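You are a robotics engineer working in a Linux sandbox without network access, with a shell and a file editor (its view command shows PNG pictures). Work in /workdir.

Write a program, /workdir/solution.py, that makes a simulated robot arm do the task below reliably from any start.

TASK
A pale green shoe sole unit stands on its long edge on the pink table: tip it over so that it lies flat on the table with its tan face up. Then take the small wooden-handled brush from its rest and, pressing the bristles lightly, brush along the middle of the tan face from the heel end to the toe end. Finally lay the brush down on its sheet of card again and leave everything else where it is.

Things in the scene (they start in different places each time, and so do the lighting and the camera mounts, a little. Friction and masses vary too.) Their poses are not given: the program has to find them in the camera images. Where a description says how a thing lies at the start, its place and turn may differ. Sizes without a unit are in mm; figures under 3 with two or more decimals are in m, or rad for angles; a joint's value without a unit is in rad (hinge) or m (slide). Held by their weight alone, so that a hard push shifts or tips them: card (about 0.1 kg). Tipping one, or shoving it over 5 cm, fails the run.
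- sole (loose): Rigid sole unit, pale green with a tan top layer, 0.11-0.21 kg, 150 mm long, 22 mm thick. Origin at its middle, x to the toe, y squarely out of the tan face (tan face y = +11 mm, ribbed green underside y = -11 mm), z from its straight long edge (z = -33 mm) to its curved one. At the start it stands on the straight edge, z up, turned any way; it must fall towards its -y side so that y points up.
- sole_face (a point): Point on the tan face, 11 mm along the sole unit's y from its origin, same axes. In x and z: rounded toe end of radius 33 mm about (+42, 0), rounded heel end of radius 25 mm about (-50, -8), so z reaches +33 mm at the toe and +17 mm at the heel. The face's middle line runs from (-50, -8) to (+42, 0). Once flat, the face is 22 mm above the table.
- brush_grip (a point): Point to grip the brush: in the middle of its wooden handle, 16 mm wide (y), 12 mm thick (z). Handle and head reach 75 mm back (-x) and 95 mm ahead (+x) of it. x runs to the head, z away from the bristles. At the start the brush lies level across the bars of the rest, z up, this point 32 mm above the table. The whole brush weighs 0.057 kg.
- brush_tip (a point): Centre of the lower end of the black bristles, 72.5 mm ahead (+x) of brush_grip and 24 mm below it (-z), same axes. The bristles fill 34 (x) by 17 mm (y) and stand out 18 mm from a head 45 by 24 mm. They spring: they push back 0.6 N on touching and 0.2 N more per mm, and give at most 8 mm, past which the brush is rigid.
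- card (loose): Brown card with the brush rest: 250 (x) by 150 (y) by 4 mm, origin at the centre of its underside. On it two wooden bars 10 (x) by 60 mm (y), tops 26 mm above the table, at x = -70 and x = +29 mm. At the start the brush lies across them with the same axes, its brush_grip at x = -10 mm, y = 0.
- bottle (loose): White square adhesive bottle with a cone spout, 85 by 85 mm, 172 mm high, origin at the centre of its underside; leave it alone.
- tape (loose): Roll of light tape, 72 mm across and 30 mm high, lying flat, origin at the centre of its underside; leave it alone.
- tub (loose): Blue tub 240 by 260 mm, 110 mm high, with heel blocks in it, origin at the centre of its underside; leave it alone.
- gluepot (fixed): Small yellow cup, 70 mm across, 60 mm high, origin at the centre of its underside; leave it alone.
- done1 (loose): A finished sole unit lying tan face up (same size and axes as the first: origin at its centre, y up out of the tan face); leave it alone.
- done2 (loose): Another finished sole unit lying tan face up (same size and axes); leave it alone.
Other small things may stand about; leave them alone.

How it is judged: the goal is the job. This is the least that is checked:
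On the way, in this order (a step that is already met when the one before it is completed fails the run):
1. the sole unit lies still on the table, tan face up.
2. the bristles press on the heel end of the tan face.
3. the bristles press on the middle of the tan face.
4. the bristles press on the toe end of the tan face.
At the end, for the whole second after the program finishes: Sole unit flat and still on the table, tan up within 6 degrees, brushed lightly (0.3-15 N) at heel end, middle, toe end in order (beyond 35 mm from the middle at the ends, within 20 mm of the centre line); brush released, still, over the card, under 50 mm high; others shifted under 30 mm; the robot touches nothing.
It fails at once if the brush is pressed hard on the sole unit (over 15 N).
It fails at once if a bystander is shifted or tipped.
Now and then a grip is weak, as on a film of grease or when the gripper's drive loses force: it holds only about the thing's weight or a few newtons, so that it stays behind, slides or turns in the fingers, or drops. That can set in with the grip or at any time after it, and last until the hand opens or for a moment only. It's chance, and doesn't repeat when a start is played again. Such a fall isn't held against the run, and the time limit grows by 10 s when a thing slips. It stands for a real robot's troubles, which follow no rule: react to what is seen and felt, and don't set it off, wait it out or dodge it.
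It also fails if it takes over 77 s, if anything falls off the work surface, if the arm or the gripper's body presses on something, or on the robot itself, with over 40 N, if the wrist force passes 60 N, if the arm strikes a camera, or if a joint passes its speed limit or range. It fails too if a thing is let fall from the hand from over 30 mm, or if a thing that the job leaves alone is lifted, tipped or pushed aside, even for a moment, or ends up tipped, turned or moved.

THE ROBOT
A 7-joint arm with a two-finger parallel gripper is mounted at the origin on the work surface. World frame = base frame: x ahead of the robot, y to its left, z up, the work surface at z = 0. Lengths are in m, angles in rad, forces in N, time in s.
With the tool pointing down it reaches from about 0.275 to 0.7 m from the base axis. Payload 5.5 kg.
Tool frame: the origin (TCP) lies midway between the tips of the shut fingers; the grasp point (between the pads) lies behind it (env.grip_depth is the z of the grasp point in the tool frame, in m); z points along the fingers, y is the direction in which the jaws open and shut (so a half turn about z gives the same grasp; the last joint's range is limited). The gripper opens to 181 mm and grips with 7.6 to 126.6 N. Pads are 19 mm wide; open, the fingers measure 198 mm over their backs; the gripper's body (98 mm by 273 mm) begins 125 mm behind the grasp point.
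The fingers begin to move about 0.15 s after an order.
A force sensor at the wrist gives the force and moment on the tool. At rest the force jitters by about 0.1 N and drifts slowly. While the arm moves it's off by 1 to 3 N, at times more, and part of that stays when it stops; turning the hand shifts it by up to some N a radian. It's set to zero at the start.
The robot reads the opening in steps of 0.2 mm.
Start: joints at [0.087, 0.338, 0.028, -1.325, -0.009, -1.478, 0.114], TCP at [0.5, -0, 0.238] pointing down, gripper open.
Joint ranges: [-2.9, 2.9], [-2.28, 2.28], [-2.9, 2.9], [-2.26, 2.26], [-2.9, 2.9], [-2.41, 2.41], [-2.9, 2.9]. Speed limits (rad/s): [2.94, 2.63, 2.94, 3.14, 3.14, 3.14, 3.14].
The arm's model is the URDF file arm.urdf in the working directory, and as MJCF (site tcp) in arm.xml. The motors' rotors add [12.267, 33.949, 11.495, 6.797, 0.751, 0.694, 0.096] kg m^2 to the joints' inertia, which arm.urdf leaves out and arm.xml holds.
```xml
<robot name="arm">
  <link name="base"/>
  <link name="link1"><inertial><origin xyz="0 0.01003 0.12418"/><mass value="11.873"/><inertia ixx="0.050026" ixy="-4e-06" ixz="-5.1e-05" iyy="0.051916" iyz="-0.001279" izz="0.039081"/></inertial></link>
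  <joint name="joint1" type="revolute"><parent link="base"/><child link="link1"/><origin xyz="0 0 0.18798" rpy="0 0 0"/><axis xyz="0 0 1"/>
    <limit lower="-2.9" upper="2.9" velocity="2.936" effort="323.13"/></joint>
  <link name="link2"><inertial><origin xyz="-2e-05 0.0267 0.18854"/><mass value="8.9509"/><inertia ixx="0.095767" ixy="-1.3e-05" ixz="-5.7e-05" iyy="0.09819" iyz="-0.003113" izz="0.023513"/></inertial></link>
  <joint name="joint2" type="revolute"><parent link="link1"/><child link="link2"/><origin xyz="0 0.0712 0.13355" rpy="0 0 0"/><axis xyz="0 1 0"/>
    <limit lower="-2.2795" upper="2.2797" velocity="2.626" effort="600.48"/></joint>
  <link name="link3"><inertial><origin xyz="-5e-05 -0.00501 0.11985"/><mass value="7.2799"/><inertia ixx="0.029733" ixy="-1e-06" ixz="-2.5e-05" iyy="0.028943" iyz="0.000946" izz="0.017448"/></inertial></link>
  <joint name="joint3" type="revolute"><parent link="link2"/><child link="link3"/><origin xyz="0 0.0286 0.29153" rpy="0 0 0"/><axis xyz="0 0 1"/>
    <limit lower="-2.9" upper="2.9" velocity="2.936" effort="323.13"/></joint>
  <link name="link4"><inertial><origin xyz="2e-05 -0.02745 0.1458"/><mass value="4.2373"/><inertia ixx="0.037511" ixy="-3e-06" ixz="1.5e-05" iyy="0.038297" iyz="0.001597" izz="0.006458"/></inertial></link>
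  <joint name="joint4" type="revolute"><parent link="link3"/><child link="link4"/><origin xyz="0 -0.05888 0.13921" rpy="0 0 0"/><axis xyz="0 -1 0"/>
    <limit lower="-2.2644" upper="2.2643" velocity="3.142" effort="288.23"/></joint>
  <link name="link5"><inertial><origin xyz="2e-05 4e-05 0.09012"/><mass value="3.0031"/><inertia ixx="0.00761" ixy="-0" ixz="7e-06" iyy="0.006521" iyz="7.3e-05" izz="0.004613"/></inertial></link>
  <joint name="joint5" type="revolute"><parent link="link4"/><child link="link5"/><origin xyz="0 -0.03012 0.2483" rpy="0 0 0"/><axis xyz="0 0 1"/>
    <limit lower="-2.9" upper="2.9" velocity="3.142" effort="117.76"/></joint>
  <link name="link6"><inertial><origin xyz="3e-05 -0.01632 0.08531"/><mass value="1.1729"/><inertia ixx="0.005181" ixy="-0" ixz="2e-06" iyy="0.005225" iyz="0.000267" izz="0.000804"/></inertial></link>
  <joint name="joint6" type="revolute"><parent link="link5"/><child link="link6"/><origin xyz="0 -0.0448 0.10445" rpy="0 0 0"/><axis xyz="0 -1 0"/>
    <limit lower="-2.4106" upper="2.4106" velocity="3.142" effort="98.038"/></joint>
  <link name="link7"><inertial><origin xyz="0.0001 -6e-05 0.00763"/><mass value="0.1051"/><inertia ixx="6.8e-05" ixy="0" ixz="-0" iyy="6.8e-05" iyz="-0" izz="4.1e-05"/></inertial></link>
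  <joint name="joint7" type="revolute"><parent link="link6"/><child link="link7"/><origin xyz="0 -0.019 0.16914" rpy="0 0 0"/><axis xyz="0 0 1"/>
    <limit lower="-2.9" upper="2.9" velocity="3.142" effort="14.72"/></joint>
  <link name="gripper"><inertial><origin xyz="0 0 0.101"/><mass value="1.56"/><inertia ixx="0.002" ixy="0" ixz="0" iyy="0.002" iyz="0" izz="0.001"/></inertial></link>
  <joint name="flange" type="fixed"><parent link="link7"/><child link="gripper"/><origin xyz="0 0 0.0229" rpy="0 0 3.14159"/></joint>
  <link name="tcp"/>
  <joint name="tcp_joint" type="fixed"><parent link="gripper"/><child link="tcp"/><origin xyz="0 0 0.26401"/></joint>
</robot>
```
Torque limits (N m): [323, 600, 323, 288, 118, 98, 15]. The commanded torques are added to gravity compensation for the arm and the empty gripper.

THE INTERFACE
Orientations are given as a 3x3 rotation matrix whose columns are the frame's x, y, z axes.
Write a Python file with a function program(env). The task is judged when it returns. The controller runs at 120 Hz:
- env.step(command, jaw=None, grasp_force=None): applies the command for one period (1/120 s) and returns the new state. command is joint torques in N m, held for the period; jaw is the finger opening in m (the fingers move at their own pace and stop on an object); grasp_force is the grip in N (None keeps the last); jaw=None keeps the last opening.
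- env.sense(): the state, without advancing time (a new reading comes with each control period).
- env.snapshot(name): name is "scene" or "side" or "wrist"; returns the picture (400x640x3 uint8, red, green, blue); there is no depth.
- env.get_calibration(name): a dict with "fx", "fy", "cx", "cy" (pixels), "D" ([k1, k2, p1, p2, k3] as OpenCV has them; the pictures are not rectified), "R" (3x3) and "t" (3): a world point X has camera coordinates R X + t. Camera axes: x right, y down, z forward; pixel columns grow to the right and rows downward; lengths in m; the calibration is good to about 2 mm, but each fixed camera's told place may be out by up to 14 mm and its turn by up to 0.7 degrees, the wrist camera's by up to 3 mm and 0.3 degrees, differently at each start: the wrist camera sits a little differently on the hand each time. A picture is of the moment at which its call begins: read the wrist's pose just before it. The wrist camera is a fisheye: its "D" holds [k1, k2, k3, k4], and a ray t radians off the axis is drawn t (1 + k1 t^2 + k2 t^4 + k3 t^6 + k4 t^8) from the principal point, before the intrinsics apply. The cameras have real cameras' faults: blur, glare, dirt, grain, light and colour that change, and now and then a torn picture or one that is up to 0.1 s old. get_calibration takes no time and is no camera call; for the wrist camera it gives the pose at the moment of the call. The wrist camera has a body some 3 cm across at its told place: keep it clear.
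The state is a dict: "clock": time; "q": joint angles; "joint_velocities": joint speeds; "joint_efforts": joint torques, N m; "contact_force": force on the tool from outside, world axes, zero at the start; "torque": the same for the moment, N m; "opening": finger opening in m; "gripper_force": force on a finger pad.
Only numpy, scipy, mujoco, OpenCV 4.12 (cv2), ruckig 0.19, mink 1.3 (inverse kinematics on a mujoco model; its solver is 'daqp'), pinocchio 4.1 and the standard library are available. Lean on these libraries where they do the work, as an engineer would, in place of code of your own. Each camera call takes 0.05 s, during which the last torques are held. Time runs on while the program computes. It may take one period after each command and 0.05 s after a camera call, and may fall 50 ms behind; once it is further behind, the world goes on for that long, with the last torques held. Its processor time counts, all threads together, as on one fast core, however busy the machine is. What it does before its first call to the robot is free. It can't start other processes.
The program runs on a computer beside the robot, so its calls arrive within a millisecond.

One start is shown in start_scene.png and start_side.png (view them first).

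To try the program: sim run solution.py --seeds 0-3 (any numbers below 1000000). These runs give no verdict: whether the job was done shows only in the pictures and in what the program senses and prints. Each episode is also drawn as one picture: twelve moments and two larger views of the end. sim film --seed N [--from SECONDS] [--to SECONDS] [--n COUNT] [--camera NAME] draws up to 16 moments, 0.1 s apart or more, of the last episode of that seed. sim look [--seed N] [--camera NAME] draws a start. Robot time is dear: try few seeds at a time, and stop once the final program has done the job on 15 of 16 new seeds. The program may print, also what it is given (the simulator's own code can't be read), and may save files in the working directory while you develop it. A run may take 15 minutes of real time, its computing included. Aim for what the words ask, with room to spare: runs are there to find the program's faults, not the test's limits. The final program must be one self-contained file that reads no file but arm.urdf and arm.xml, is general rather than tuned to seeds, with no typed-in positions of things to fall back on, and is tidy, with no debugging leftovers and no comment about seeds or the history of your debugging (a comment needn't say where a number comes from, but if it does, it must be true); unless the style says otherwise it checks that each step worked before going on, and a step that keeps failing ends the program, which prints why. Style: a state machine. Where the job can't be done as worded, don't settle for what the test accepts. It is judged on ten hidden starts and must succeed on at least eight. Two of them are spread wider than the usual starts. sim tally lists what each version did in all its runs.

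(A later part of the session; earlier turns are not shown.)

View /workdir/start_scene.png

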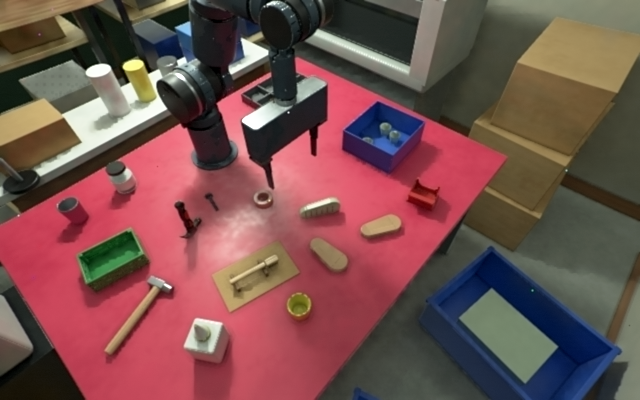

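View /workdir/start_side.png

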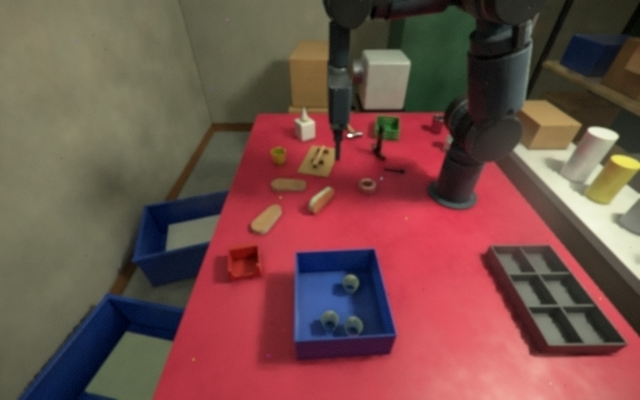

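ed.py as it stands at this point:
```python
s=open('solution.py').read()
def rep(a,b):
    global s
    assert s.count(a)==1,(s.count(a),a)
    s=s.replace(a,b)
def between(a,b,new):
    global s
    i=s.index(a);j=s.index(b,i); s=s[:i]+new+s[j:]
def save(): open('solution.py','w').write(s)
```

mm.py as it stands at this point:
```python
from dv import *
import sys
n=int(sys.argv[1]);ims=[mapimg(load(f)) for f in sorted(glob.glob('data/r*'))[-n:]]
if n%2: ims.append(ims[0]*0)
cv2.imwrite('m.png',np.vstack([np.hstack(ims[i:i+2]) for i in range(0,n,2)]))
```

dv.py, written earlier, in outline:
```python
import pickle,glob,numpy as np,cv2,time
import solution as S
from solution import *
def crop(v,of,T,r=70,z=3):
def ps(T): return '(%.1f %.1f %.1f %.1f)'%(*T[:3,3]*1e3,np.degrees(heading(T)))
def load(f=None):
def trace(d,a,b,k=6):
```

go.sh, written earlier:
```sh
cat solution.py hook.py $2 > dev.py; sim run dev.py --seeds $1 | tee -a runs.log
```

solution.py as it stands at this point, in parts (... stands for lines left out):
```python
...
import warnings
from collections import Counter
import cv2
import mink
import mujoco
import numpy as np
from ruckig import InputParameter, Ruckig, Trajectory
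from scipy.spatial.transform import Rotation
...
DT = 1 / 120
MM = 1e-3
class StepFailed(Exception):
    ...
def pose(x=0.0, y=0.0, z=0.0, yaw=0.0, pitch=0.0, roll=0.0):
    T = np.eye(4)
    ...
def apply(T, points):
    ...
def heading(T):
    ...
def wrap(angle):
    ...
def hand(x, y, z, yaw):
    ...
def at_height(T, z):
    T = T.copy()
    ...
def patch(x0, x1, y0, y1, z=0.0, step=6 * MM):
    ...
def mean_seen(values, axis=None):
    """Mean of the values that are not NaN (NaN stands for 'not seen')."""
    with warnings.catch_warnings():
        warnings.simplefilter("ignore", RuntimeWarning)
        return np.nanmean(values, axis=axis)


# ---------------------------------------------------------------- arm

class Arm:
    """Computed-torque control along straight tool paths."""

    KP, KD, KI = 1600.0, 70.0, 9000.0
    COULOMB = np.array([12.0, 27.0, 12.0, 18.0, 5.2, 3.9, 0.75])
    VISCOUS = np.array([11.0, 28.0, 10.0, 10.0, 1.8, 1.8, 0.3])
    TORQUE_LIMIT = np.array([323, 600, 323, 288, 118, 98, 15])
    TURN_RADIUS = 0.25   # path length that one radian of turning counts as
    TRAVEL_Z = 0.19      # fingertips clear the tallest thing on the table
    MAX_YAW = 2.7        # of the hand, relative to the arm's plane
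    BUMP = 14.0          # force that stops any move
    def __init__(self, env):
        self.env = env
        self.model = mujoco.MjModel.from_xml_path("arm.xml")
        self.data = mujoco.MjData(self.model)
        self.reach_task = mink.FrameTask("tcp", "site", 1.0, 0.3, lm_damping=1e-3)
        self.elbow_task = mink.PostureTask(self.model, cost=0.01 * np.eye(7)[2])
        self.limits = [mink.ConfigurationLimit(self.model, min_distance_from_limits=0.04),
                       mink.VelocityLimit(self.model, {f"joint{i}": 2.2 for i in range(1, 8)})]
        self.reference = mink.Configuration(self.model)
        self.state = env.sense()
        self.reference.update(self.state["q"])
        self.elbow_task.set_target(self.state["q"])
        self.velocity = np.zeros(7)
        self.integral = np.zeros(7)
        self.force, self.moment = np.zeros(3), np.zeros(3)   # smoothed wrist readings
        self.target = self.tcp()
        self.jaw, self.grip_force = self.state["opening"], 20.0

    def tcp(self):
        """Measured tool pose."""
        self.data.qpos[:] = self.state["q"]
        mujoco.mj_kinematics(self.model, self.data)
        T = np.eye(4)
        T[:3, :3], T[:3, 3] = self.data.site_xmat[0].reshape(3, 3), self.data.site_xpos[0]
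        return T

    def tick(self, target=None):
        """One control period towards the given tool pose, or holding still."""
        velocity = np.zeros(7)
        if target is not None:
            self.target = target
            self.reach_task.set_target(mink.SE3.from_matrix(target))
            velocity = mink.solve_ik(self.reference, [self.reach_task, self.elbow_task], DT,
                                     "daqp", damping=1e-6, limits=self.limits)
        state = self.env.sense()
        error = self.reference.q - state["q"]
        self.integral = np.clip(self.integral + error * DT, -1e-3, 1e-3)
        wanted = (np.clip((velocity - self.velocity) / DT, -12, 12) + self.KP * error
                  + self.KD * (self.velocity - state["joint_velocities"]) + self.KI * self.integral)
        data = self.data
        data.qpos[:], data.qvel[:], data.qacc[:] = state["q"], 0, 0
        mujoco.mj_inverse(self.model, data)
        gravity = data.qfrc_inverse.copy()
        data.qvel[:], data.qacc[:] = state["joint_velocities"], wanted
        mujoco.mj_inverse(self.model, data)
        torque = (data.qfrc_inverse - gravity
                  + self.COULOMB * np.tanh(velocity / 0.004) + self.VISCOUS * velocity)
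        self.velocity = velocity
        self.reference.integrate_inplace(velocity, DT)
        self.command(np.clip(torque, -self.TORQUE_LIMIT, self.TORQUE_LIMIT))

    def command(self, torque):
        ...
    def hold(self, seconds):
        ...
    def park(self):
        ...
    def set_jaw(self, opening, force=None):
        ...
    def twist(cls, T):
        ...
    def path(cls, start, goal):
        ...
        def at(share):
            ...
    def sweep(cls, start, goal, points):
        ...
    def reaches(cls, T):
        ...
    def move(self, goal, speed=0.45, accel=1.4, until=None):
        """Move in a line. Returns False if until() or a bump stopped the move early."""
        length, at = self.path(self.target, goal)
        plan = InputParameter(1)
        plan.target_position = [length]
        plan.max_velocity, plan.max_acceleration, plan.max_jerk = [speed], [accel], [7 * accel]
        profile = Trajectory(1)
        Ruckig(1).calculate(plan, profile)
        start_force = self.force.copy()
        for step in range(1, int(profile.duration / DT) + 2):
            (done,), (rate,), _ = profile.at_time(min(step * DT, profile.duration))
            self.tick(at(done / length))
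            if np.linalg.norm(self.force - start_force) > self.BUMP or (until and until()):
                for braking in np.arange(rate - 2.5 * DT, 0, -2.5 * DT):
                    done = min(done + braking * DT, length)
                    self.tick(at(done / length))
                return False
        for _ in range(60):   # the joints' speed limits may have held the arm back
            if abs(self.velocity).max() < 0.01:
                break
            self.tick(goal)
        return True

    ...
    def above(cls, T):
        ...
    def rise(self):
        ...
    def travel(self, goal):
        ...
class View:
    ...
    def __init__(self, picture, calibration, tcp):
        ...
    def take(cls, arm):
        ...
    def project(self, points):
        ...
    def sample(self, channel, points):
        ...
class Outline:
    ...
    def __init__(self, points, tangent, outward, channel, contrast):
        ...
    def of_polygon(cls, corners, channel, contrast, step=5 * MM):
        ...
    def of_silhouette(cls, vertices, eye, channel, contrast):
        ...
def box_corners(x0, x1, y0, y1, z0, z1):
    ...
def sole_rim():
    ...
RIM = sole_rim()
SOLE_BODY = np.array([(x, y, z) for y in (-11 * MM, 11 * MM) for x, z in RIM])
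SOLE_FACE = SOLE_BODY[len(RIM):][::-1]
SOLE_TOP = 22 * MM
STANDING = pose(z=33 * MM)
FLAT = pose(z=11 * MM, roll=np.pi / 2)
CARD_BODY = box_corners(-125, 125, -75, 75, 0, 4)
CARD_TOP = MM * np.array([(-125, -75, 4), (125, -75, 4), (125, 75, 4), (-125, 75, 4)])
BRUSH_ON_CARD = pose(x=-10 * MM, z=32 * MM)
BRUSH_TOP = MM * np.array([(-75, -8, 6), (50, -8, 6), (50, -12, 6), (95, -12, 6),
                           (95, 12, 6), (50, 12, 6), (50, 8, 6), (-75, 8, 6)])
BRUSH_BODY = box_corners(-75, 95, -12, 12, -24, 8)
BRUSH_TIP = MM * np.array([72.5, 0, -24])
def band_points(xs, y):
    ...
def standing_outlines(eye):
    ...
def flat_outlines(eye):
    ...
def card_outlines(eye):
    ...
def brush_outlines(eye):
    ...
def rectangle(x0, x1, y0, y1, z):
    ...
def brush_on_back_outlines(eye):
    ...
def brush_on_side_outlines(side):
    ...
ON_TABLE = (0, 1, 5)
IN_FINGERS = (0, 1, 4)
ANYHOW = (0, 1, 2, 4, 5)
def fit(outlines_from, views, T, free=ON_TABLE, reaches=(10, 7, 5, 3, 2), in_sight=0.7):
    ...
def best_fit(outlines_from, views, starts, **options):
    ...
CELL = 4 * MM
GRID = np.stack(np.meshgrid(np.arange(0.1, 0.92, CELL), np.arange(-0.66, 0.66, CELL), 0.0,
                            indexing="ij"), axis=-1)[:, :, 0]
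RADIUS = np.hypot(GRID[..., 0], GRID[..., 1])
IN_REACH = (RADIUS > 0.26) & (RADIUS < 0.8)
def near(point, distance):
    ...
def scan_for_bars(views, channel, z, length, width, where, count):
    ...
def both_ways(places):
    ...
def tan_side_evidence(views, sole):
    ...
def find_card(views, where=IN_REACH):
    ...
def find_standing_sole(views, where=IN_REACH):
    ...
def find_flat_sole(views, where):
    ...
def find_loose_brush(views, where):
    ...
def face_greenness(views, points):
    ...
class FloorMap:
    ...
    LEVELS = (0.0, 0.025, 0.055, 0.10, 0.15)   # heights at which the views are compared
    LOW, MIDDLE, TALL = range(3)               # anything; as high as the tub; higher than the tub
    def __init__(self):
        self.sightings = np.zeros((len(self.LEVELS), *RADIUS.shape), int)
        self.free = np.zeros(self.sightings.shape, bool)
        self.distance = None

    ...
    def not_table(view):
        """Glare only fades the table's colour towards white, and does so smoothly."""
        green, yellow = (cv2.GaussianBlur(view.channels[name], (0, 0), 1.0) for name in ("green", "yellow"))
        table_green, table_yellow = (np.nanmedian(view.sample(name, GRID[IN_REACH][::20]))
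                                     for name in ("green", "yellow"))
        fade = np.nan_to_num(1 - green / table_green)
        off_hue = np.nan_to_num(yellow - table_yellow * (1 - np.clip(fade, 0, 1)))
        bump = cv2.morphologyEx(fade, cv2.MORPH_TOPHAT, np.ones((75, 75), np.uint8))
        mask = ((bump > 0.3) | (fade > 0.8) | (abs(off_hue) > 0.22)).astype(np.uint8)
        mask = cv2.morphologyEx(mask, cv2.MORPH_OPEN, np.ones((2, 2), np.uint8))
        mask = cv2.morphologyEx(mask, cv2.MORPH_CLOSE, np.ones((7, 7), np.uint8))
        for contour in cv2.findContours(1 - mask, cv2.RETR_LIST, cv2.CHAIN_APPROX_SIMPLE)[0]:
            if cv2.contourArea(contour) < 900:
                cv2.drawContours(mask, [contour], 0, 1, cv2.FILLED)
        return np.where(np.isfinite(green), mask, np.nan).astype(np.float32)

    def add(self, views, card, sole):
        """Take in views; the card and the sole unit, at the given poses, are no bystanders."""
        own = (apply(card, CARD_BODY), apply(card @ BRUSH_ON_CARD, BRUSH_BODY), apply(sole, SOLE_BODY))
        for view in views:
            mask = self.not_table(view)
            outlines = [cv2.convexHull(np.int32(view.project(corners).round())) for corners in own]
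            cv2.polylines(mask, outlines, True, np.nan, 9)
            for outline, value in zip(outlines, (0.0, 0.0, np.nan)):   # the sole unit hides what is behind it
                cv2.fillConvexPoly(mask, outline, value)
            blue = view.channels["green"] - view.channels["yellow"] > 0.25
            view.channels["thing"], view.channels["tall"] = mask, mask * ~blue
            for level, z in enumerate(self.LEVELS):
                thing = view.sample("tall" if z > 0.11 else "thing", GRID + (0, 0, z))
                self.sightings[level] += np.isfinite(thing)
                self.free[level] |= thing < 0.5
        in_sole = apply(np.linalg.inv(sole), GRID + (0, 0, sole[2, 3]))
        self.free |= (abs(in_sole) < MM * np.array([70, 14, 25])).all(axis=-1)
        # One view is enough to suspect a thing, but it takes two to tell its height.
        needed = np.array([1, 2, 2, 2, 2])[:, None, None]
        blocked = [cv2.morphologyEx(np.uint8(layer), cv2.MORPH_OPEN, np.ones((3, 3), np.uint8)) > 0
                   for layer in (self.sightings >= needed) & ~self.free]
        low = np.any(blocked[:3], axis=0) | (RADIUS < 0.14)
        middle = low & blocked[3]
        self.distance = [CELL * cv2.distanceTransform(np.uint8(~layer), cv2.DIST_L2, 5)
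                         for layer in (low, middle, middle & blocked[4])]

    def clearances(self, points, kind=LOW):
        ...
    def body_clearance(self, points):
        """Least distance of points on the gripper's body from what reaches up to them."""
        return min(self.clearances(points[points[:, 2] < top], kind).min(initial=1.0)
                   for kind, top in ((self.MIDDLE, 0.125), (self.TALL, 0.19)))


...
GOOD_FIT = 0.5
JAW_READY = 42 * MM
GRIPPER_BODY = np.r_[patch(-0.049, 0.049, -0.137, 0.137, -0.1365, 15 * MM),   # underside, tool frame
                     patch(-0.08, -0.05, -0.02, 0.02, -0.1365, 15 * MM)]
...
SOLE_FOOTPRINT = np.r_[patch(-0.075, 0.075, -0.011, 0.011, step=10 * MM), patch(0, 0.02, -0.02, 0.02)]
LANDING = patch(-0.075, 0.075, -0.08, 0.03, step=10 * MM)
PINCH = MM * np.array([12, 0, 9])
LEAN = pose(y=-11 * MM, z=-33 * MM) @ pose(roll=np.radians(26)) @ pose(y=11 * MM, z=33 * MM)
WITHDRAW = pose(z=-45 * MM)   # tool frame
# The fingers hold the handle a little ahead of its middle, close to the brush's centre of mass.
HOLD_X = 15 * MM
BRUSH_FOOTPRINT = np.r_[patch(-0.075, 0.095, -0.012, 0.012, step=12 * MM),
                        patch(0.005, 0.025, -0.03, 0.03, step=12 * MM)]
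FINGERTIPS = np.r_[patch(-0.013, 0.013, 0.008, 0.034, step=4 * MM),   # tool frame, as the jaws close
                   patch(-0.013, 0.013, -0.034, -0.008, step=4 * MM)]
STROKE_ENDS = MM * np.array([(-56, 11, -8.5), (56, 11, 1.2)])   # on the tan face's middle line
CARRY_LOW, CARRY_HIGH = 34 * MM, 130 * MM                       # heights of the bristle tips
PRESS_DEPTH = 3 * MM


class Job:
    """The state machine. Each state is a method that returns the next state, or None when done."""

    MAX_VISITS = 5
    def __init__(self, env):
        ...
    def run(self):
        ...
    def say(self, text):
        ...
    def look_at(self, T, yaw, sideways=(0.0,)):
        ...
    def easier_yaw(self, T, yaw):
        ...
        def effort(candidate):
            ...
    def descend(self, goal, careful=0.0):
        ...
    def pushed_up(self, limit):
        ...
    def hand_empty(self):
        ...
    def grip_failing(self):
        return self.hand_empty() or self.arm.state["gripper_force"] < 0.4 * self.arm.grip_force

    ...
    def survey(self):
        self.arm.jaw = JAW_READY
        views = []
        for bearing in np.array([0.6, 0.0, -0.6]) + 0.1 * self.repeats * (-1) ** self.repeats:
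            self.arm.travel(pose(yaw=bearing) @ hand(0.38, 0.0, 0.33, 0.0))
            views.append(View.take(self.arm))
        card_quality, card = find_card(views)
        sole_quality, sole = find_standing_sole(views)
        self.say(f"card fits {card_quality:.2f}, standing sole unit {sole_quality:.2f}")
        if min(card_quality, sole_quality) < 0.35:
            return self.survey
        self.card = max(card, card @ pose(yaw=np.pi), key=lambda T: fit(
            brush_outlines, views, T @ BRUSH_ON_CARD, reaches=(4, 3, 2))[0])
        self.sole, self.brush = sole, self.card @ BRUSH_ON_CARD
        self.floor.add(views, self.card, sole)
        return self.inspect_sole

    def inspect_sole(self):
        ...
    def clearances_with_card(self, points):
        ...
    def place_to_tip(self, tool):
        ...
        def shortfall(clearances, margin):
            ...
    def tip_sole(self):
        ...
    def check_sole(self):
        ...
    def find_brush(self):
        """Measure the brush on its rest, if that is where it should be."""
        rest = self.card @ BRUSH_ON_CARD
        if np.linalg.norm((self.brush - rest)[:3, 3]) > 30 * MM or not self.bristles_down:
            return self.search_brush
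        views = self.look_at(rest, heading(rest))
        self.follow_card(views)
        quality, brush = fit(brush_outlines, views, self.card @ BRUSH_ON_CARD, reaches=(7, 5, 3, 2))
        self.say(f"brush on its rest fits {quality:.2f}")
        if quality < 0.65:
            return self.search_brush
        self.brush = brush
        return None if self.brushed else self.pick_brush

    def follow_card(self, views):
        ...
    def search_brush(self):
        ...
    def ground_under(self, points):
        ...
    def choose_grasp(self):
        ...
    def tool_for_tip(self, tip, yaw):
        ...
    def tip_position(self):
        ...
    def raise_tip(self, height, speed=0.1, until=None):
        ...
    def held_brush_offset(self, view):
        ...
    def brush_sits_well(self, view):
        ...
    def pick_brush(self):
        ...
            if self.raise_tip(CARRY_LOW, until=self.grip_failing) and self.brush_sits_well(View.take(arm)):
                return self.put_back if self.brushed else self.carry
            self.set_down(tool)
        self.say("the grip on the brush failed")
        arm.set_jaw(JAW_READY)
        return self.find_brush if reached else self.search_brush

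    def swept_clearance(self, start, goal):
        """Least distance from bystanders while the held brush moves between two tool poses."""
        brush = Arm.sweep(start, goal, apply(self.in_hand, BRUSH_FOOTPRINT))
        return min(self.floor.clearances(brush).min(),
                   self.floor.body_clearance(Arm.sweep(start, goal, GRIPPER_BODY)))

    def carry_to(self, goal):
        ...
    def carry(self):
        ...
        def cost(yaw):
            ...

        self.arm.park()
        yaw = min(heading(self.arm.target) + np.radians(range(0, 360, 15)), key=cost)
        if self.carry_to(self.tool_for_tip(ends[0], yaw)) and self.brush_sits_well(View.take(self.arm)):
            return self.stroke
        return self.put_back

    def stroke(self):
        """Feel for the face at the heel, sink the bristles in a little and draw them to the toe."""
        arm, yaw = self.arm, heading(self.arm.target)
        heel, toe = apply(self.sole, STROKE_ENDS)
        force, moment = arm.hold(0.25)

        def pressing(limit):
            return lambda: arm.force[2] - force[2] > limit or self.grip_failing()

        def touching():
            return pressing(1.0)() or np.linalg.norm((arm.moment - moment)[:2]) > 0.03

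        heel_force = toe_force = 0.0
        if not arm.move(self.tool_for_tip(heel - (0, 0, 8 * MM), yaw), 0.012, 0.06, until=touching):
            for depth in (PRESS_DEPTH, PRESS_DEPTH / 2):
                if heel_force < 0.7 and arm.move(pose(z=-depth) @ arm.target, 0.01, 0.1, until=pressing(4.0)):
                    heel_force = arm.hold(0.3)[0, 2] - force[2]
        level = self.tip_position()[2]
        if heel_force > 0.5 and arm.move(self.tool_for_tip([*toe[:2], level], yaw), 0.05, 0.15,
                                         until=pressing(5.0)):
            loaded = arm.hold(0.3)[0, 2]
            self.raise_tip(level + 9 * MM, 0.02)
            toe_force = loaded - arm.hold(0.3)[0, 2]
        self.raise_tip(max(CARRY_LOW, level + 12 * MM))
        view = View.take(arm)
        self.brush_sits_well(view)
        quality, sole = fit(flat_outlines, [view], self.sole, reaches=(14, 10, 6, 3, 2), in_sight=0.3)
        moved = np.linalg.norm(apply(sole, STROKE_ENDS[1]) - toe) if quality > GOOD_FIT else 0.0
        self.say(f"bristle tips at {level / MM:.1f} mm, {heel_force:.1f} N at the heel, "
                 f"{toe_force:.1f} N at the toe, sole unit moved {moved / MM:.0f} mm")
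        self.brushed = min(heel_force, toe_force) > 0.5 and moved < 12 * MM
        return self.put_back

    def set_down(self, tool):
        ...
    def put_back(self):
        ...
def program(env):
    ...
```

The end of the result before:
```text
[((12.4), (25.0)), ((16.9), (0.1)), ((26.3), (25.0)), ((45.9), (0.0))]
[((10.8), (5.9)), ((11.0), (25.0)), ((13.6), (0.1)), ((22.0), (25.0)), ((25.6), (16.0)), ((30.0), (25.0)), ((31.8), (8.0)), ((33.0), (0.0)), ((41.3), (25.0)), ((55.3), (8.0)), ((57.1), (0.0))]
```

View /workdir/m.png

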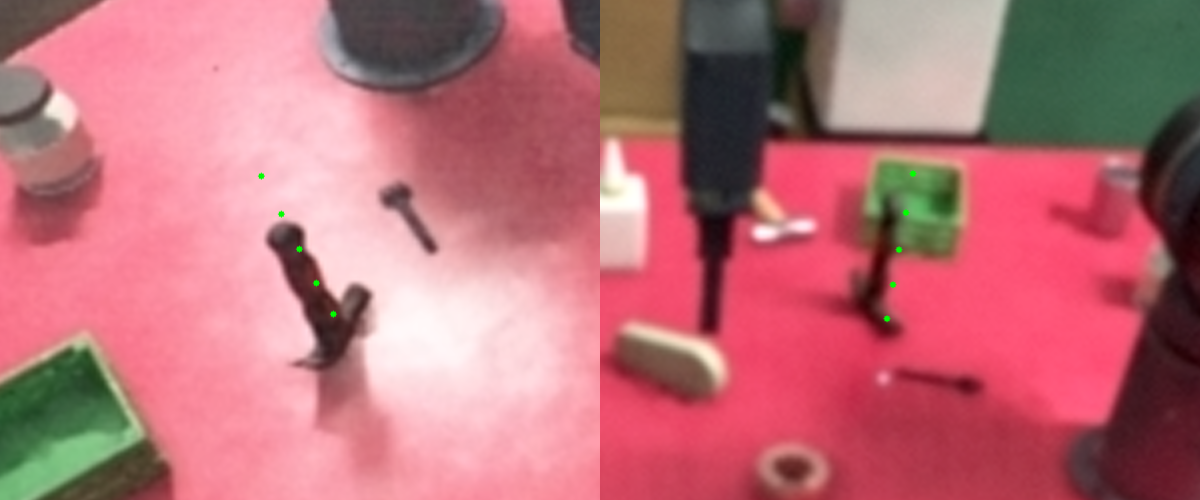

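```bash
cd /workdir; python3 - <<'E'
from ed import *
between("        self.limits = [","        self.reference = ",'''        self.limits = [mink.ConfigurationLimit(self.model, min_distance_from_limits=0.04)]
''')
rep('''            self.reach_task.set_target(mink.SE3.from_matrix(target))
            velocity = mink.solve_ik(self.reference, [self.reach_task, self.elbow_task], DT,
                                     "daqp", damping=1e-6, limits=self.limits)
''','''            velocity = self.ik_step(self.reference, target)
            velocity /= max(1.0, abs(velocity).max() / (1.2 * self.JOINT_SPEED))
''')
rep('''    def tick(self''','''    def ik_step(self, configuration, target):
        """Joint speeds that take a configuration to a tool pose in one period."""
        self.reach_task.set_target(mink.SE3.from_matrix(target))
        return mink.solve_ik(configuration, [self.reach_task, self.elbow_task], DT, "daqp",
                             damping=1e-6, limits=self.limits)

    def joint_rate(self, length, at):
        """The most that any joint turns per metre along a path."""
        self.trial.update(self.reference.q)
        count, rate = int(length / 0.025) + 1, 1.0
        for share in np.arange(1, count + 1) / count:
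            velocity = self.ik_step(self.trial, at(share))
            self.trial.integrate_inplace(velocity, DT)
            rate = max(rate, abs(velocity).max() * DT / max(length / count, 5 * MM))
        return rate

    def tick(self''')
rep("        self.reference = mink.Configuration(self.model)\n","        self.reference, self.trial = mink.Configuration(self.model), mink.Configuration(self.model)\n")
rep("    TURN_RADIUS =","    JOINT_SPEED, JOINT_ACCEL = 1.7, 6.0\n    TURN_RADIUS =")
rep('''        plan = InputParameter(1)
''','''        rate = self.joint_rate(length, at)
        speed, accel = min(speed, self.JOINT_SPEED / rate), min(accel, self.JOINT_ACCEL / rate)
        plan = InputParameter(1)
''')
rep("(done,), (rate,), _ =","(done,), (pace,), _ =")
rep("                for braking in np.arange(rate - 2.5 * DT, 0, -2.5 * DT):","                slowing = max(accel, 1.5) * DT\n                for braking in np.arange(pace - slowing, 0, -slowing):")
between("        for _ in range(60):","        return True","")
rep("TURN_RADIUS = 0.25","TURN_RADIUS = 0.22")
rep("< 0.4 * self.arm.grip_force","< 0.75 * self.arm.grip_force")
rep('''        for bearing in np.array([0.6, 0.0, -0.6]) + 0.1 * self.repeats * (-1) ** self.repeats:
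            self.arm.travel(pose(yaw=bearing) @ hand(0.38, 0.0, 0.33, 0.0))
''','''        for y in (0.24, 0.0, -0.24):
            self.arm.travel(hand(0.37 + 0.04 * self.repeats, y, 0.33, 0.0))
''')
rep("(fade > 0.8)","(fade > 0.6)")
rep('''        self.sightings = np.zeros((len(self.LEVELS), *RADIUS.shape), int)
        self.free = np.zeros(self.sightings.shape, bool)''','''        self.seen = np.zeros((len(self.LEVELS), *RADIUS.shape), bool)
        self.free = np.zeros_like(self.seen)
        self.beside_own = np.zeros(RADIUS.shape, bool)   # hidden by the job's own things''')
rep("self.sightings[level] += np.isfinite(thing)","self.seen[level] |= np.isfinite(thing)")
between("        in_sole = apply","        self.distance = [CELL",'''        in_sole = abs(apply(np.linalg.inv(sole), GRID + (0, 0, sole[2, 3])))
        in_card = abs(apply(np.linalg.inv(card), GRID))
        self.free |= (in_sole < (0.07, 0.014, 0.025)).all(axis=-1)
        self.beside_own |= (in_sole < (0.11, 0.05, 0.06)).all(axis=-1) | (in_card < (0.145, 0.095, 1)).all(axis=-1)
        low = (self.seen & ~self.free)[:3].any(axis=0) | ~(self.seen[0] | self.beside_own) | (RADIUS < 0.14)
        low = cv2.morphologyEx(np.uint8(low), cv2.MORPH_OPEN, np.ones((3, 3), np.uint8)) > 0
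        middle = low & ~self.free[3]
''')
rep("middle & blocked[4])]","middle & ~self.free[4])]")
rep('''        self.brush = brush
        return None if self.brushed else self.pick_brush
''','''        self.brush = brush
        self.floor.add(views, self.card, self.sole)
        return None if self.brushed else self.pick_brush
''')
save()
E
sh go.sh 51,55,27,45; python3 mm.py 4
```

View /workdir/m.png

```text
seed 51: ran (44.16 s, 1.51 s of it while the program computed)
  peaks (forces smoothed over 0.04 s; joint_speed as a share of its limit): {'wrist_N': 2.46, 'joint_speed': 0.54}
  printed:
    data/r22155230_4546.pkl
      0.0 s  survey
      4.8 s  card fits 0.79, standing sole unit 0.83
      4.9 s  inspect_sole
      7.7 s  fits 0.79, turned round 0.63, tan side +0.013
      7.8 s  tip_sole
      7.8 s  tipping it 56 mm away, turned by 0 deg, cost 0.06
     13.9 s  check_sole
     17.2 s  flat sole unit fits 0.91, redder than its rubber by 0.27
     17.3 s  find_brush
     18.7 s  brush on its rest fits 0.75
     18.7 s  pick_brush
     22.6 s  held brush fits 0.78, slid +0.1 mm, droops +1 deg
     22.6 s  carry
     27.1 s  held brush fits 0.89, slid +1.5 mm, droops +8 deg
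     27.1 s  stroke
     34.0 s  held brush fits 0.89, slid +0.3 mm, droops +2 deg
     34.0 s  bristle tips at 19.0 mm, 1.0 N at the heel, 1.4 N at the toe, sole unit moved 1 mm
     34.0 s  put_back
     40.8 s  find_brush
     42.6 s  brush on its rest fits 0.74
     42.6 s  done
seed 55: ran (42.62 s, 1.48 s of it while the program computed)
  peaks (forces smoothed over 0.04 s; joint_speed as a share of its limit): {'wrist_N': 2.5, 'joint_speed': 0.54}
  printed:
    data/r22155197_1304.pkl
      0.0 s  survey
      4.8 s  card fits 0.75, standing sole unit 0.62
      4.9 s  inspect_sole
      8.1 s  fits 0.65, turned round 0.51, tan side +0.046
      8.1 s  tip_sole
      8.1 s  tipping it 0 mm away, turned by -60 deg, cost 0.06
     15.7 s  check_sole
     19.3 s  flat sole unit fits 0.76, redder than its rubber by 0.23
     19.3 s  find_brush
     20.9 s  brush on its rest fits 0.73
     20.9 s  pick_brush
     24.8 s  held brush fits 0.76, slid +0.0 mm, droops +2 deg
     24.8 s  carry
     27.6 s  held brush fits 0.84, slid +0.5 mm, droops +5 deg
     27.6 s  stroke
     34.7 s  held brush fits 0.79, slid +0.2 mm, droops +6 deg
     34.7 s  bristle tips at 17.5 mm, 1.8 N at the heel, 1.6 N at the toe, sole unit moved 1 mm
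     34.7 s  put_back
     39.2 s  find_brush
     41.1 s  brush on its rest fits 0.70
     41.1 s  done
seed 27: ran (41.76 s, 1.5 s of it while the program computed)
  peaks (forces smoothed over 0.04 s; joint_speed as a share of its limit): {'wrist_N': 2.5, 'joint_speed': 0.54}
  printed:
    data/r22155234_5252.pkl
      0.0 s  survey
      4.8 s  card fits 0.83, standing sole unit 0.66
      4.8 s  inspect_sole
      7.8 s  fits 0.73, turned round 0.45, tan side +0.025
      7.9 s  tip_sole
      7.9 s  tipping it 50 mm away, turned by 0 deg, cost 0.05
     14.2 s  check_sole
     17.6 s  flat sole unit fits 0.89, redder than its rubber by 0.27
     17.6 s  find_brush
     19.7 s  brush on its rest fits 0.85
     19.7 s  pick_brush
     23.7 s  held brush fits 0.90, slid +0.6 mm, droops +4 deg
     23.7 s  carry
     26.8 s  held brush fits 0.74, slid +1.9 mm, droops +5 deg
     26.8 s  stroke
     33.7 s  held brush fits 0.85, slid +1.4 mm, droops -1 deg
     33.7 s  bristle tips at 18.6 mm, 1.4 N at the heel, 1.6 N at the toe, sole unit moved 2 mm
     33.7 s  put_back
     38.4 s  find_brush
     40.2 s  brush on its rest fits 0.87
     40.2 s  done
seed 45: ran (61.85 s, 2.04 s of it while the program computed)
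  peaks (forces smoothed over 0.04 s; joint_speed as a share of its limit): {'wrist_N': 3.21, 'joint_speed': 0.44}
  printed:
    data/r22155202_2915.pkl
      0.0 s  survey
      4.8 s  card fits 0.85, standing sole unit 0.80
      4.8 s  inspect_sole
      8.0 s  fits 0.81, turned round 0.52, tan side +0.049
      8.0 s  tip_sole
      8.2 s  tipping it 146 mm away, turned by 0 deg, cost 0.33
     15.1 s  check_sole
     18.4 s  flat sole unit fits 0.90, redder than its rubber by 0.25
     18.5 s  find_brush
     19.9 s  brush on its rest fits 0.80
     19.9 s  pick_brush
     23.8 s  held brush fits 0.88, slid +0.1 mm, droops +2 deg
     23.8 s  carry
     25.8 s  held brush fits 0.81, slid -0.1 mm, droops -3 deg
     25.8 s  stroke
     32.8 s  held brush fits 0.82, slid +0.2 mm, droops +3 deg
     32.8 s  bristle tips at 17.7 mm, 0.8 N at the heel, 0.3 N at the toe, sole unit moved 1 mm
     32.8 s  put_back
     37.0 s  check_sole
     40.3 s  flat sole unit fits 0.92, redder than its rubber by 0.25
     40.3 s  find_brush
     41.7 s  brush on its rest fits 0.76
     41.7 s  pick_brush
     45.7 s  held brush fits 0.90, slid +0.2 mm, droops +2 deg
     45.7 s  carry
     47.7 s  held brush fits 0.83, slid +0.7 mm, droops +4 deg
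     47.7 s  stroke
     54.6 s  held brush fits 0.88, slid +0.9 mm, droops +5 deg
     54.6 s  bristle tips at 18.8 mm, 1.4 N at the heel, 1.5 N at the toe, sole unit moved 0 mm
     54.6 s  put_back
     58.5 s  find_brush
     60.3 s  brush on its rest fits 0.79
     60.3 s  done
seed 27 drawn, picture: /workdir/pics/film_12_27.png
seed 45 drawn, picture: /workdir/pics/film_12_45.png
seed 51 drawn, picture: /workdir/pics/film_12_51.png
seed 55 drawn, picture: /workdir/pics/film_12_55.png
4 run
```

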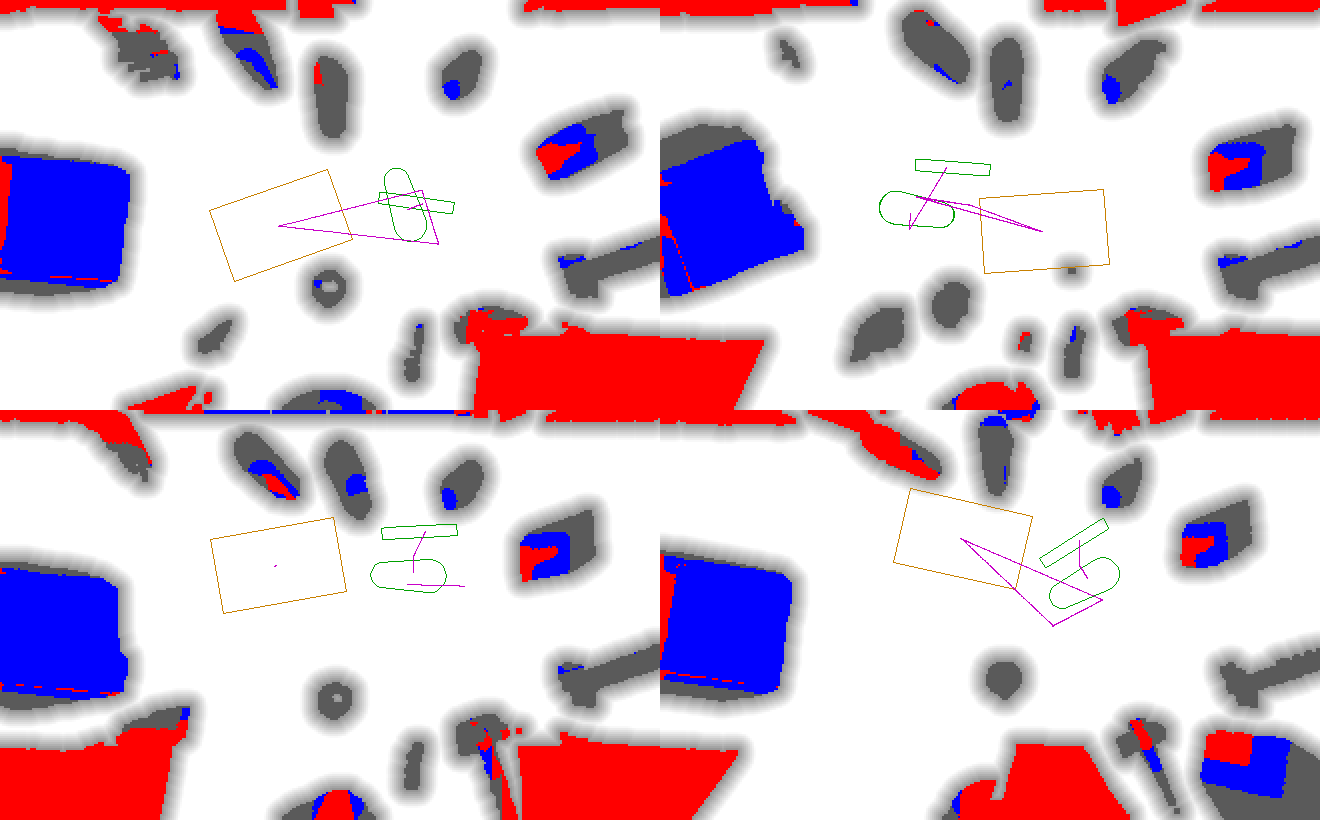

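```bash
cd /workdir; python3 -c "
from dv import *
d=load('data/r22155202_2915.pkl');trace(d,26,32.5,24)"
python3 - <<'E'
from ed import *
rep("(self.TALL, 0.19)","(self.TALL, 0.18)")
between("    def swept_clearance","    def stroke",'''    def swept_clearance(self, start, goal, kind=FloorMap.LOW):
        """Least distance from bystanders while the held brush moves between two tool poses."""
        brush = Arm.sweep(start, goal, apply(self.in_hand, BRUSH_FOOTPRINT))
        return min(self.floor.clearances(brush, kind).min(),
                   self.floor.body_clearance(Arm.sweep(start, goal, GRIPPER_BODY)))

    def carry_to(self, goal):
        """Carry the brush to a tool pose, as low as the way allows, so that a drop does no harm."""
        start = at_height(self.arm.target, goal[2, 3])
        height = next((height for kind, height in CARRY_OVER if self.swept_clearance(start, goal, kind) > 10 * MM),
                      CARRY_OVER_ALL)
        lift = pose(z=height - CARRY_LOW)
        return all(self.arm.move(waypoint, 0.18, 0.6, until=self.hand_empty)
                   for waypoint in (lift @ start, lift @ goal, goal))

    def carry(self):
        """Choose how to turn the brush for the stroke, and take it to the heel."""
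        ends, hover = apply(self.sole, STROKE_ENDS), pose(z=CARRY_LOW - SOLE_TOP)

        def cost(yaw):
            heel, toe = (self.tool_for_tip(end, yaw) for end in ends)
            radii = [np.hypot(*T[:2, 3]) for T in (heel, toe)]
            return (abs(Arm.twist(heel) - Arm.twist(self.arm.target))
                    + 100 * (max(abs(Arm.twist(heel)), abs(Arm.twist(toe))) > Arm.MAX_YAW - 0.2)
                    + 200 * max(0.37 - min(radii), max(radii) - 0.69, 0)
                    + 400 * max(35 * MM - self.swept_clearance(heel, toe), 0)
                    + 100 * max(25 * MM - self.swept_clearance(self.arm.target, hover @ heel), 0))

        yaw = min(heading(self.arm.target) + np.radians(range(0, 360, 15)), key=cost)
        if self.carry_to(hover @ self.tool_for_tip(ends[0], yaw)) and self.brush_sits_well(View.take(self.arm)):
            return self.stroke
        return self.put_back

''')
between("CARRY_LOW, CARRY_HIGH","PRESS_DEPTH =",'''# Heights of the bristle tips on the way, by the least kind of bystander that is not passed over.
CARRY_LOW, CARRY_OVER_ALL = 34 * MM, 185 * MM
CARRY_OVER = ((FloorMap.LOW, CARRY_LOW), (FloorMap.MIDDLE, 80 * MM), (FloorMap.TALL, 130 * MM))
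''')
save()
E
cat > drop.py <<'E'

_tick=Arm.tick
_D={}
def _tk(self,target=None):
    if 'mode' not in _D: _D['mode']=MODE if MODE is not None else int(abs(self.state['q'][0])*1e8)%4
    names=[s for s in _S if s[1]==('carry','carry','put_back','stroke')[_D['mode']]]
    if names and 'done' not in _D and self.state['clock']>names[0][0]+(0.7,1.5,1.2,3.5)[_D['mode']]:
        _D.setdefault('t',self.state['clock']); self.jaw=0.018
        if self.state['clock']>_D['t']+0.25: self.jaw=0.0; _D['done']=1; print('INDUCED DROP',_D)
        _D['on']='done' not in _D
    _tick(self,target)
Arm.tick=_tk
MODE=None
E
sh go.sh 100-103 drop.py
```

```text
26.10 F [-0.36  0.01 -0.49] M [-0.003  0.005  0.003] op 15.8 gf 25.0 [506.6  34.5  46.4] [-0.1  0.3 -0. ]
26.30 F [-0.67  0.01 -0.46] M [-0.001  0.01   0.004] op 15.8 gf 25.0 [506.5  34.5  45.3] [-0.2  0.3 -0. ]
26.50 F [-0.45 -0.1  -0.14] M [-0.011  0.003 -0.003] op 15.8 gf 25.0 [506.7  34.1  43. ] [-0. -0. -0.]
26.70 F [-0.42  0.07 -0.47] M [-0.004  0.01  -0.   ] op 15.8 gf 25.0 [506.6  34.2  40.6] [-0.  0. -0.]
26.90 F [-0.25  0.17 -0.4 ] M [-0.003  0.008 -0.001] op 15.8 gf 25.0 [506.6  34.3  38.2] [-0.   0.1 -0. ]
27.10 F [-0.52  0.07 -0.46] M [-0.003  0.004 -0.001] op 15.8 gf 25.0 [506.7  34.1  35.8] [ 0.  -0.1  0. ]
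27.30 F [-0.28 -0.03  0.09] M [-0.02   0.007 -0.004] op 15.8 gf 25.0 [506.7  34.2  33.6] [ 0.  -0.1 -0. ]
27.50 F [-0.37 -0.04  0.13] M [-0.022  0.004 -0.006] op 15.8 gf 25.0 [506.7  34.2  32.5] [ 0.  -0.1  0. ]
27.70 F [-0.34  0.07  0.36] M [-0.023  0.014 -0.001] op 15.8 gf 25.0 [506.7  34.2  30.7] [ 0. -0. -0.]
27.90 F [-0.41 -0.03  0.26] M [-0.01   0.04   0.001] op 15.8 gf 25.0 [506.7  34.3  30.3] [0.1 0.  0.1]
28.10 F [-0.44 -0.01  0.23] M [-0.012  0.041  0.003] op 15.8 gf 25.0 [506.7  34.3  30.3] [0.1 0.  0.1]
28.30 F [-0.2  -0.28 -0.11] M [-0.048  0.018  0.001] op 15.8 gf 25.0 [506.6  35.   30.1] [-0.2  0.1 -0.1]
28.50 F [-0.81 -0.06 -0.68] M [-0.031  0.008  0.006] op 15.8 gf 25.0 [507.6  40.   30. ] [ 0.1  0.1 -0.2]
28.70 F [-0.56  0.01 -0.49] M [-0.004  0.007 -0.   ] op 15.8 gf 25.0 [509.   49.1  30.1] [ 0.   0.1 -0.1]
28.90 F [-0.41  0.23 -0.36] M [-0.005  0.002 -0.001] op 15.8 gf 25.0 [510.4  59.   30.1] [-0.   0.1 -0. ]
29.10 F [-0.49  0.19 -0.72] M [-0.005  0.004  0.003] op 15.8 gf 25.0 [511.9  69.   30.1] [-0.   0.1 -0. ]
29.30 F [-0.44  0.08 -0.22] M [-0.002  0.006  0.001] op 15.8 gf 25.0 [513.5  78.9  30.1] [-0.   0.2 -0. ]
29.50 F [-0.08 -0.36 -0.52] M [-0.006  0.004  0.001] op 15.8 gf 25.0 [515.   88.6  30.2] [-0.  0. -0.]
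29.70 F [-0.21  0.1  -0.64] M [-0.001  0.004  0.003] op 15.8 gf 25.0 [516.6  98.3  30.2] [ 0.  -0.2  0. ]
29.90 F [-0.02  0.11 -0.35] M [-0.001  0.005  0.004] op 15.8 gf 25.0 [518.1 108.2  30.2] [ 0.1 -0.1  0. ]
30.10 F [-0.32 -0.32 -0.41] M [-0.001  0.008  0.005] op 15.8 gf 25.0 [519.6 118.1  30.2] [ 0.  -0.1  0. ]
30.30 F [-0.74 -0.46 -0.75] M [-0.002  0.006  0.   ] op 15.8 gf 25.0 [521.1 128.1  30.2] [-0. -0.  0.]
30.50 F [-0.11  0.13 -0.23] M [ 0.013  0.007 -0.002] op 15.8 gf 25.0 [522.6 137.7  30.2] [-0.  0. -0.]
30.70 F [-0.37 -0.03 -0.56] M [0.024 0.004 0.001] op 15.8 gf 25.0 [523.6 144.1  30.2] [-0.   0.1  0. ]
30.90 F [-0.33 -0.04 -0.44] M [0.001 0.008 0.001] op 15.8 gf 25.0 [523.8 145.4  30.2] [0. 0. 0.]
31.10 F [-0.32 -0.01 -0.36] M [-0.004  0.01   0.   ] op 15.8 gf 25.0 [523.8 145.4  30.2] [ 0. -0.  0.]
31.30 F [-0.12 -0.32 -0.63] M [-0.005  0.009 -0.001] op 15.8 gf 25.0 [523.7 145.4  30.9] [-0.1 -0.1 -0.1]
31.50 F [ 0.05  0.1  -0.28] M [-0.004  0.006 -0.003] op 15.8 gf 25.0 [523.8 145.3  34.7] [-0.  -0.1 -0. ]
31.70 F [-0.43  0.   -0.43] M [-0.002  0.001 -0.007] op 15.8 gf 25.0 [523.8 145.3  38.4] [ 0.  -0.1  0. ]
31.90 F [-0.3   0.2  -0.57] M [-0.004  0.001 -0.006] op 15.8 gf 25.0 [523.8 145.3  39.1] [ 0.  -0.2 -0. ]
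32.10 F [-0.43  0.12 -0.69] M [-0.003  0.    -0.008] op 15.8 gf 25.0 [523.8 145.3  39.2] [ 0.  -0.2 -0. ]
32.30 F [-0.46  0.03 -0.48] M [ 0.001 -0.    -0.005] op 15.8 gf 25.0 [523.9 145.2  42.7] [ 0.1 -0.2  0.1]
seed 100: ran (54.54 s, 1.82 s of it while the program computed)
  peaks (forces smoothed over 0.04 s; joint_speed as a share of its limit): {'wrist_N': 2.49, 'joint_speed': 0.44}
  printed:
    data/r22186052_3296.pkl
      0.0 s  survey
      4.7 s  card fits 0.88, standing sole unit 0.70
      4.8 s  inspect_sole
      8.1 s  fits 0.86, turned round 0.55, tan side +0.077
      8.2 s  tip_sole
      8.2 s  tipping it 25 mm away, turned by 30 deg, cost 0.06
     14.9 s  check_sole
     18.4 s  flat sole unit fits 0.81, redder than its rubber by 0.29
     18.4 s  find_brush
     20.5 s  brush on its rest fits 0.80
     20.5 s  pick_brush
     24.4 s  held brush fits 0.87, slid +0.1 mm, droops +1 deg
     24.4 s  carry
     28.2 s  held brush fits 0.88, slid -0.2 mm, droops -2 deg
     28.2 s  stroke
     35.3 s  held brush fits 0.84, slid -0.0 mm, droops +2 deg
     35.3 s  bristle tips at 17.1 mm, 1.5 N at the heel, 1.6 N at the toe, sole unit moved 1 mm
     35.3 s  put_back
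    INDUCED DROP {'mode': 2, 't': 36.375, 'on': True, 'done': 1}
     37.0 s  the brush has dropped
     37.6 s  find_brush
     37.6 s  search_brush
     41.3 s  loose brush fits 0.94, bristles down
     41.3 s  pick_brush
     47.3 s  held brush fits 0.98, slid -0.0 mm, droops +1 deg
     47.3 s  put_back
     51.2 s  find_brush
     53.0 s  brush on its rest fits 0.78
     53.0 s  done
seed 101: ran (38.19 s, 2.93 s of it while the program computed)
  peaks (forces smoothed over 0.04 s; joint_speed as a share of its limit): {'wrist_N': 3.34, 'joint_speed': 0.47}
  printed:
    data/r22186057_3019.pkl
      0.0 s  survey
      4.8 s  card fits 0.80, standing sole unit 0.71
      4.9 s  inspect_sole
      7.6 s  fits 0.85, turned round 0.56, tan side +0.058
      7.7 s  tip_sole
      7.7 s  tipping it 25 mm away, turned by -30 deg, cost 0.06
     14.5 s  check_sole
     17.5 s  flat sole unit fits 0.84, redder than its rubber by 0.31
     17.6 s  find_brush
     19.1 s  brush on its rest fits 0.93
     19.1 s  pick_brush
     23.0 s  held brush fits 0.75, slid +0.3 mm, droops +10 deg
     23.0 s  carry
    INDUCED DROP {'mode': 1, 't': 24.4167, 'on': True, 'done': 1}
     25.0 s  put_back
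     25.0 s  the brush has dropped
     25.6 s  check_sole
     28.7 s  flat sole unit fits 0.78, redder than its rubber by 0.30
     28.7 s  find_brush
     28.7 s  search_brush
     31.4 s  loose brush fits 0.83, bristles not down
     31.4 s  search_brush
     33.9 s  loose brush fits 0.78, bristles not down
     33.9 s  search_brush
     36.7 s  loose brush fits 0.82, bristles not down
     36.7 s  giving up: the brush has rolled over, and it cannot be gripped with its bristles down
seed 102: ran (75.91 s, 2.41 s of it while the program computed)
  peaks (forces smoothed over 0.04 s; joint_speed as a share of its limit): {'wrist_N': 9.43, 'joint_speed': 0.51}
  printed:
    data/r22186060_3961.pkl
      0.0 s  survey
      5.0 s  card fits 0.69, standing sole unit 0.74
      5.0 s  inspect_sole
      8.3 s  fits 0.69, turned round 0.49, tan side +0.031
      8.4 s  tip_sole
      8.4 s  tipping it 25 mm away, turned by 0 deg, cost 0.02
     14.4 s  check_sole
     17.9 s  flat sole unit fits 0.81, redder than its rubber by 0.24
     17.9 s  find_brush
     19.6 s  brush on its rest fits 0.77
     19.6 s  pick_brush
     23.5 s  held brush fits 0.35, slid +0.8 mm, droops +7 deg
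     25.9 s  the grip on the brush failed
     26.5 s  find_brush
     28.4 s  brush on its rest fits 0.74
     28.4 s  pick_brush
     32.3 s  held brush fits 0.35, slid +0.8 mm, droops +7 deg
     32.3 s  carry
     35.4 s  held brush fits 0.59, slid +3.0 mm, droops +6 deg
     35.4 s  stroke
    INDUCED DROP {'mode': 3, 't': 38.8083, 'on': True, 'done': 1}
     39.8 s  held brush fits 0.50, slid -6.8 mm, droops +13 deg
     39.8 s  bristle tips at 18.6 mm, 1.3 N at the heel, 0.0 N at the toe, sole unit moved 0 mm
     39.8 s  put_back
     43.3 s  check_sole
     46.8 s  flat sole unit fits 0.85, redder than its rubber by 0.25
     46.8 s  find_brush
     48.5 s  brush on its rest fits 0.17
     48.5 s  search_brush
     51.1 s  loose brush fits 0.77, bristles down
     51.1 s  pick_brush
     57.1 s  held brush fits 0.43, slid -1.8 mm, droops -3 deg
     57.1 s  carry
     60.2 s  held brush fits 0.51, slid -0.8 mm, droops -5 deg
     60.2 s  stroke
     67.9 s  held brush fits 0.81, slid -0.7 mm, droops +0 deg
     67.9 s  bristle tips at 11.4 mm, 1.6 N at the heel, 1.4 N at the toe, sole unit moved 1 mm
     67.9 s  put_back
     72.6 s  find_brush
     74.4 s  brush on its rest fits 0.69
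     74.4 s  done
seed 103: ran (53.16 s, 1.79 s of it while the program computed)
  peaks (forces smoothed over 0.04 s; joint_speed as a share of its limit): {'wrist_N': 3.21, 'joint_speed': 0.54}
  printed:
    data/r22186053_3460.pkl
      0.0 s  survey
      4.8 s  card fits 0.81, standing sole unit 0.81
      4.9 s  inspect_sole
      7.9 s  fits 0.95, turned round 0.61, tan side +0.055
      7.9 s  tip_sole
      7.9 s  tipping it 56 mm away, turned by 30 deg, cost 0.09
     14.6 s  check_sole
     17.7 s  flat sole unit fits 0.90, redder than its rubber by 0.27
     17.8 s  find_brush
     19.8 s  brush on its rest fits 0.75
     19.8 s  pick_brush
     23.7 s  held brush fits 0.87, slid +0.9 mm, droops +8 deg
     23.7 s  carry
     27.2 s  held brush fits 0.96, slid +1.0 mm, droops +0 deg
     27.2 s  stroke
     34.2 s  held brush fits 0.93, slid +1.0 mm, droops +0 deg
     34.2 s  bristle tips at 18.1 mm, 1.7 N at the heel, 1.7 N at the toe, sole unit moved 3 mm
     34.2 s  put_back
    INDUCED DROP {'mode': 2, 't': 35.2667, 'on': True, 'done': 1}
     35.9 s  the brush has dropped
     36.5 s  find_brush
     36.5 s  search_brush
     40.1 s  loose brush fits 0.91, bristles down
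     40.1 s  pick_brush
     45.9 s  held brush fits 0.92, slid -0.3 mm, droops +1 deg
     45.9 s  put_back
     49.7 s  find_brush
     51.6 s  brush on its rest fits 0.75
     51.6 s  done
seed 100 drawn, picture: /workdir/pics/film_16_100.png
seed 101 drawn, picture: /workdir/pics/film_16_101.png
seed 102 drawn, picture: /workdir/pics/film_16_102.png
seed 103 drawn, picture: /workdir/pics/film_16_103.png
4 run
```

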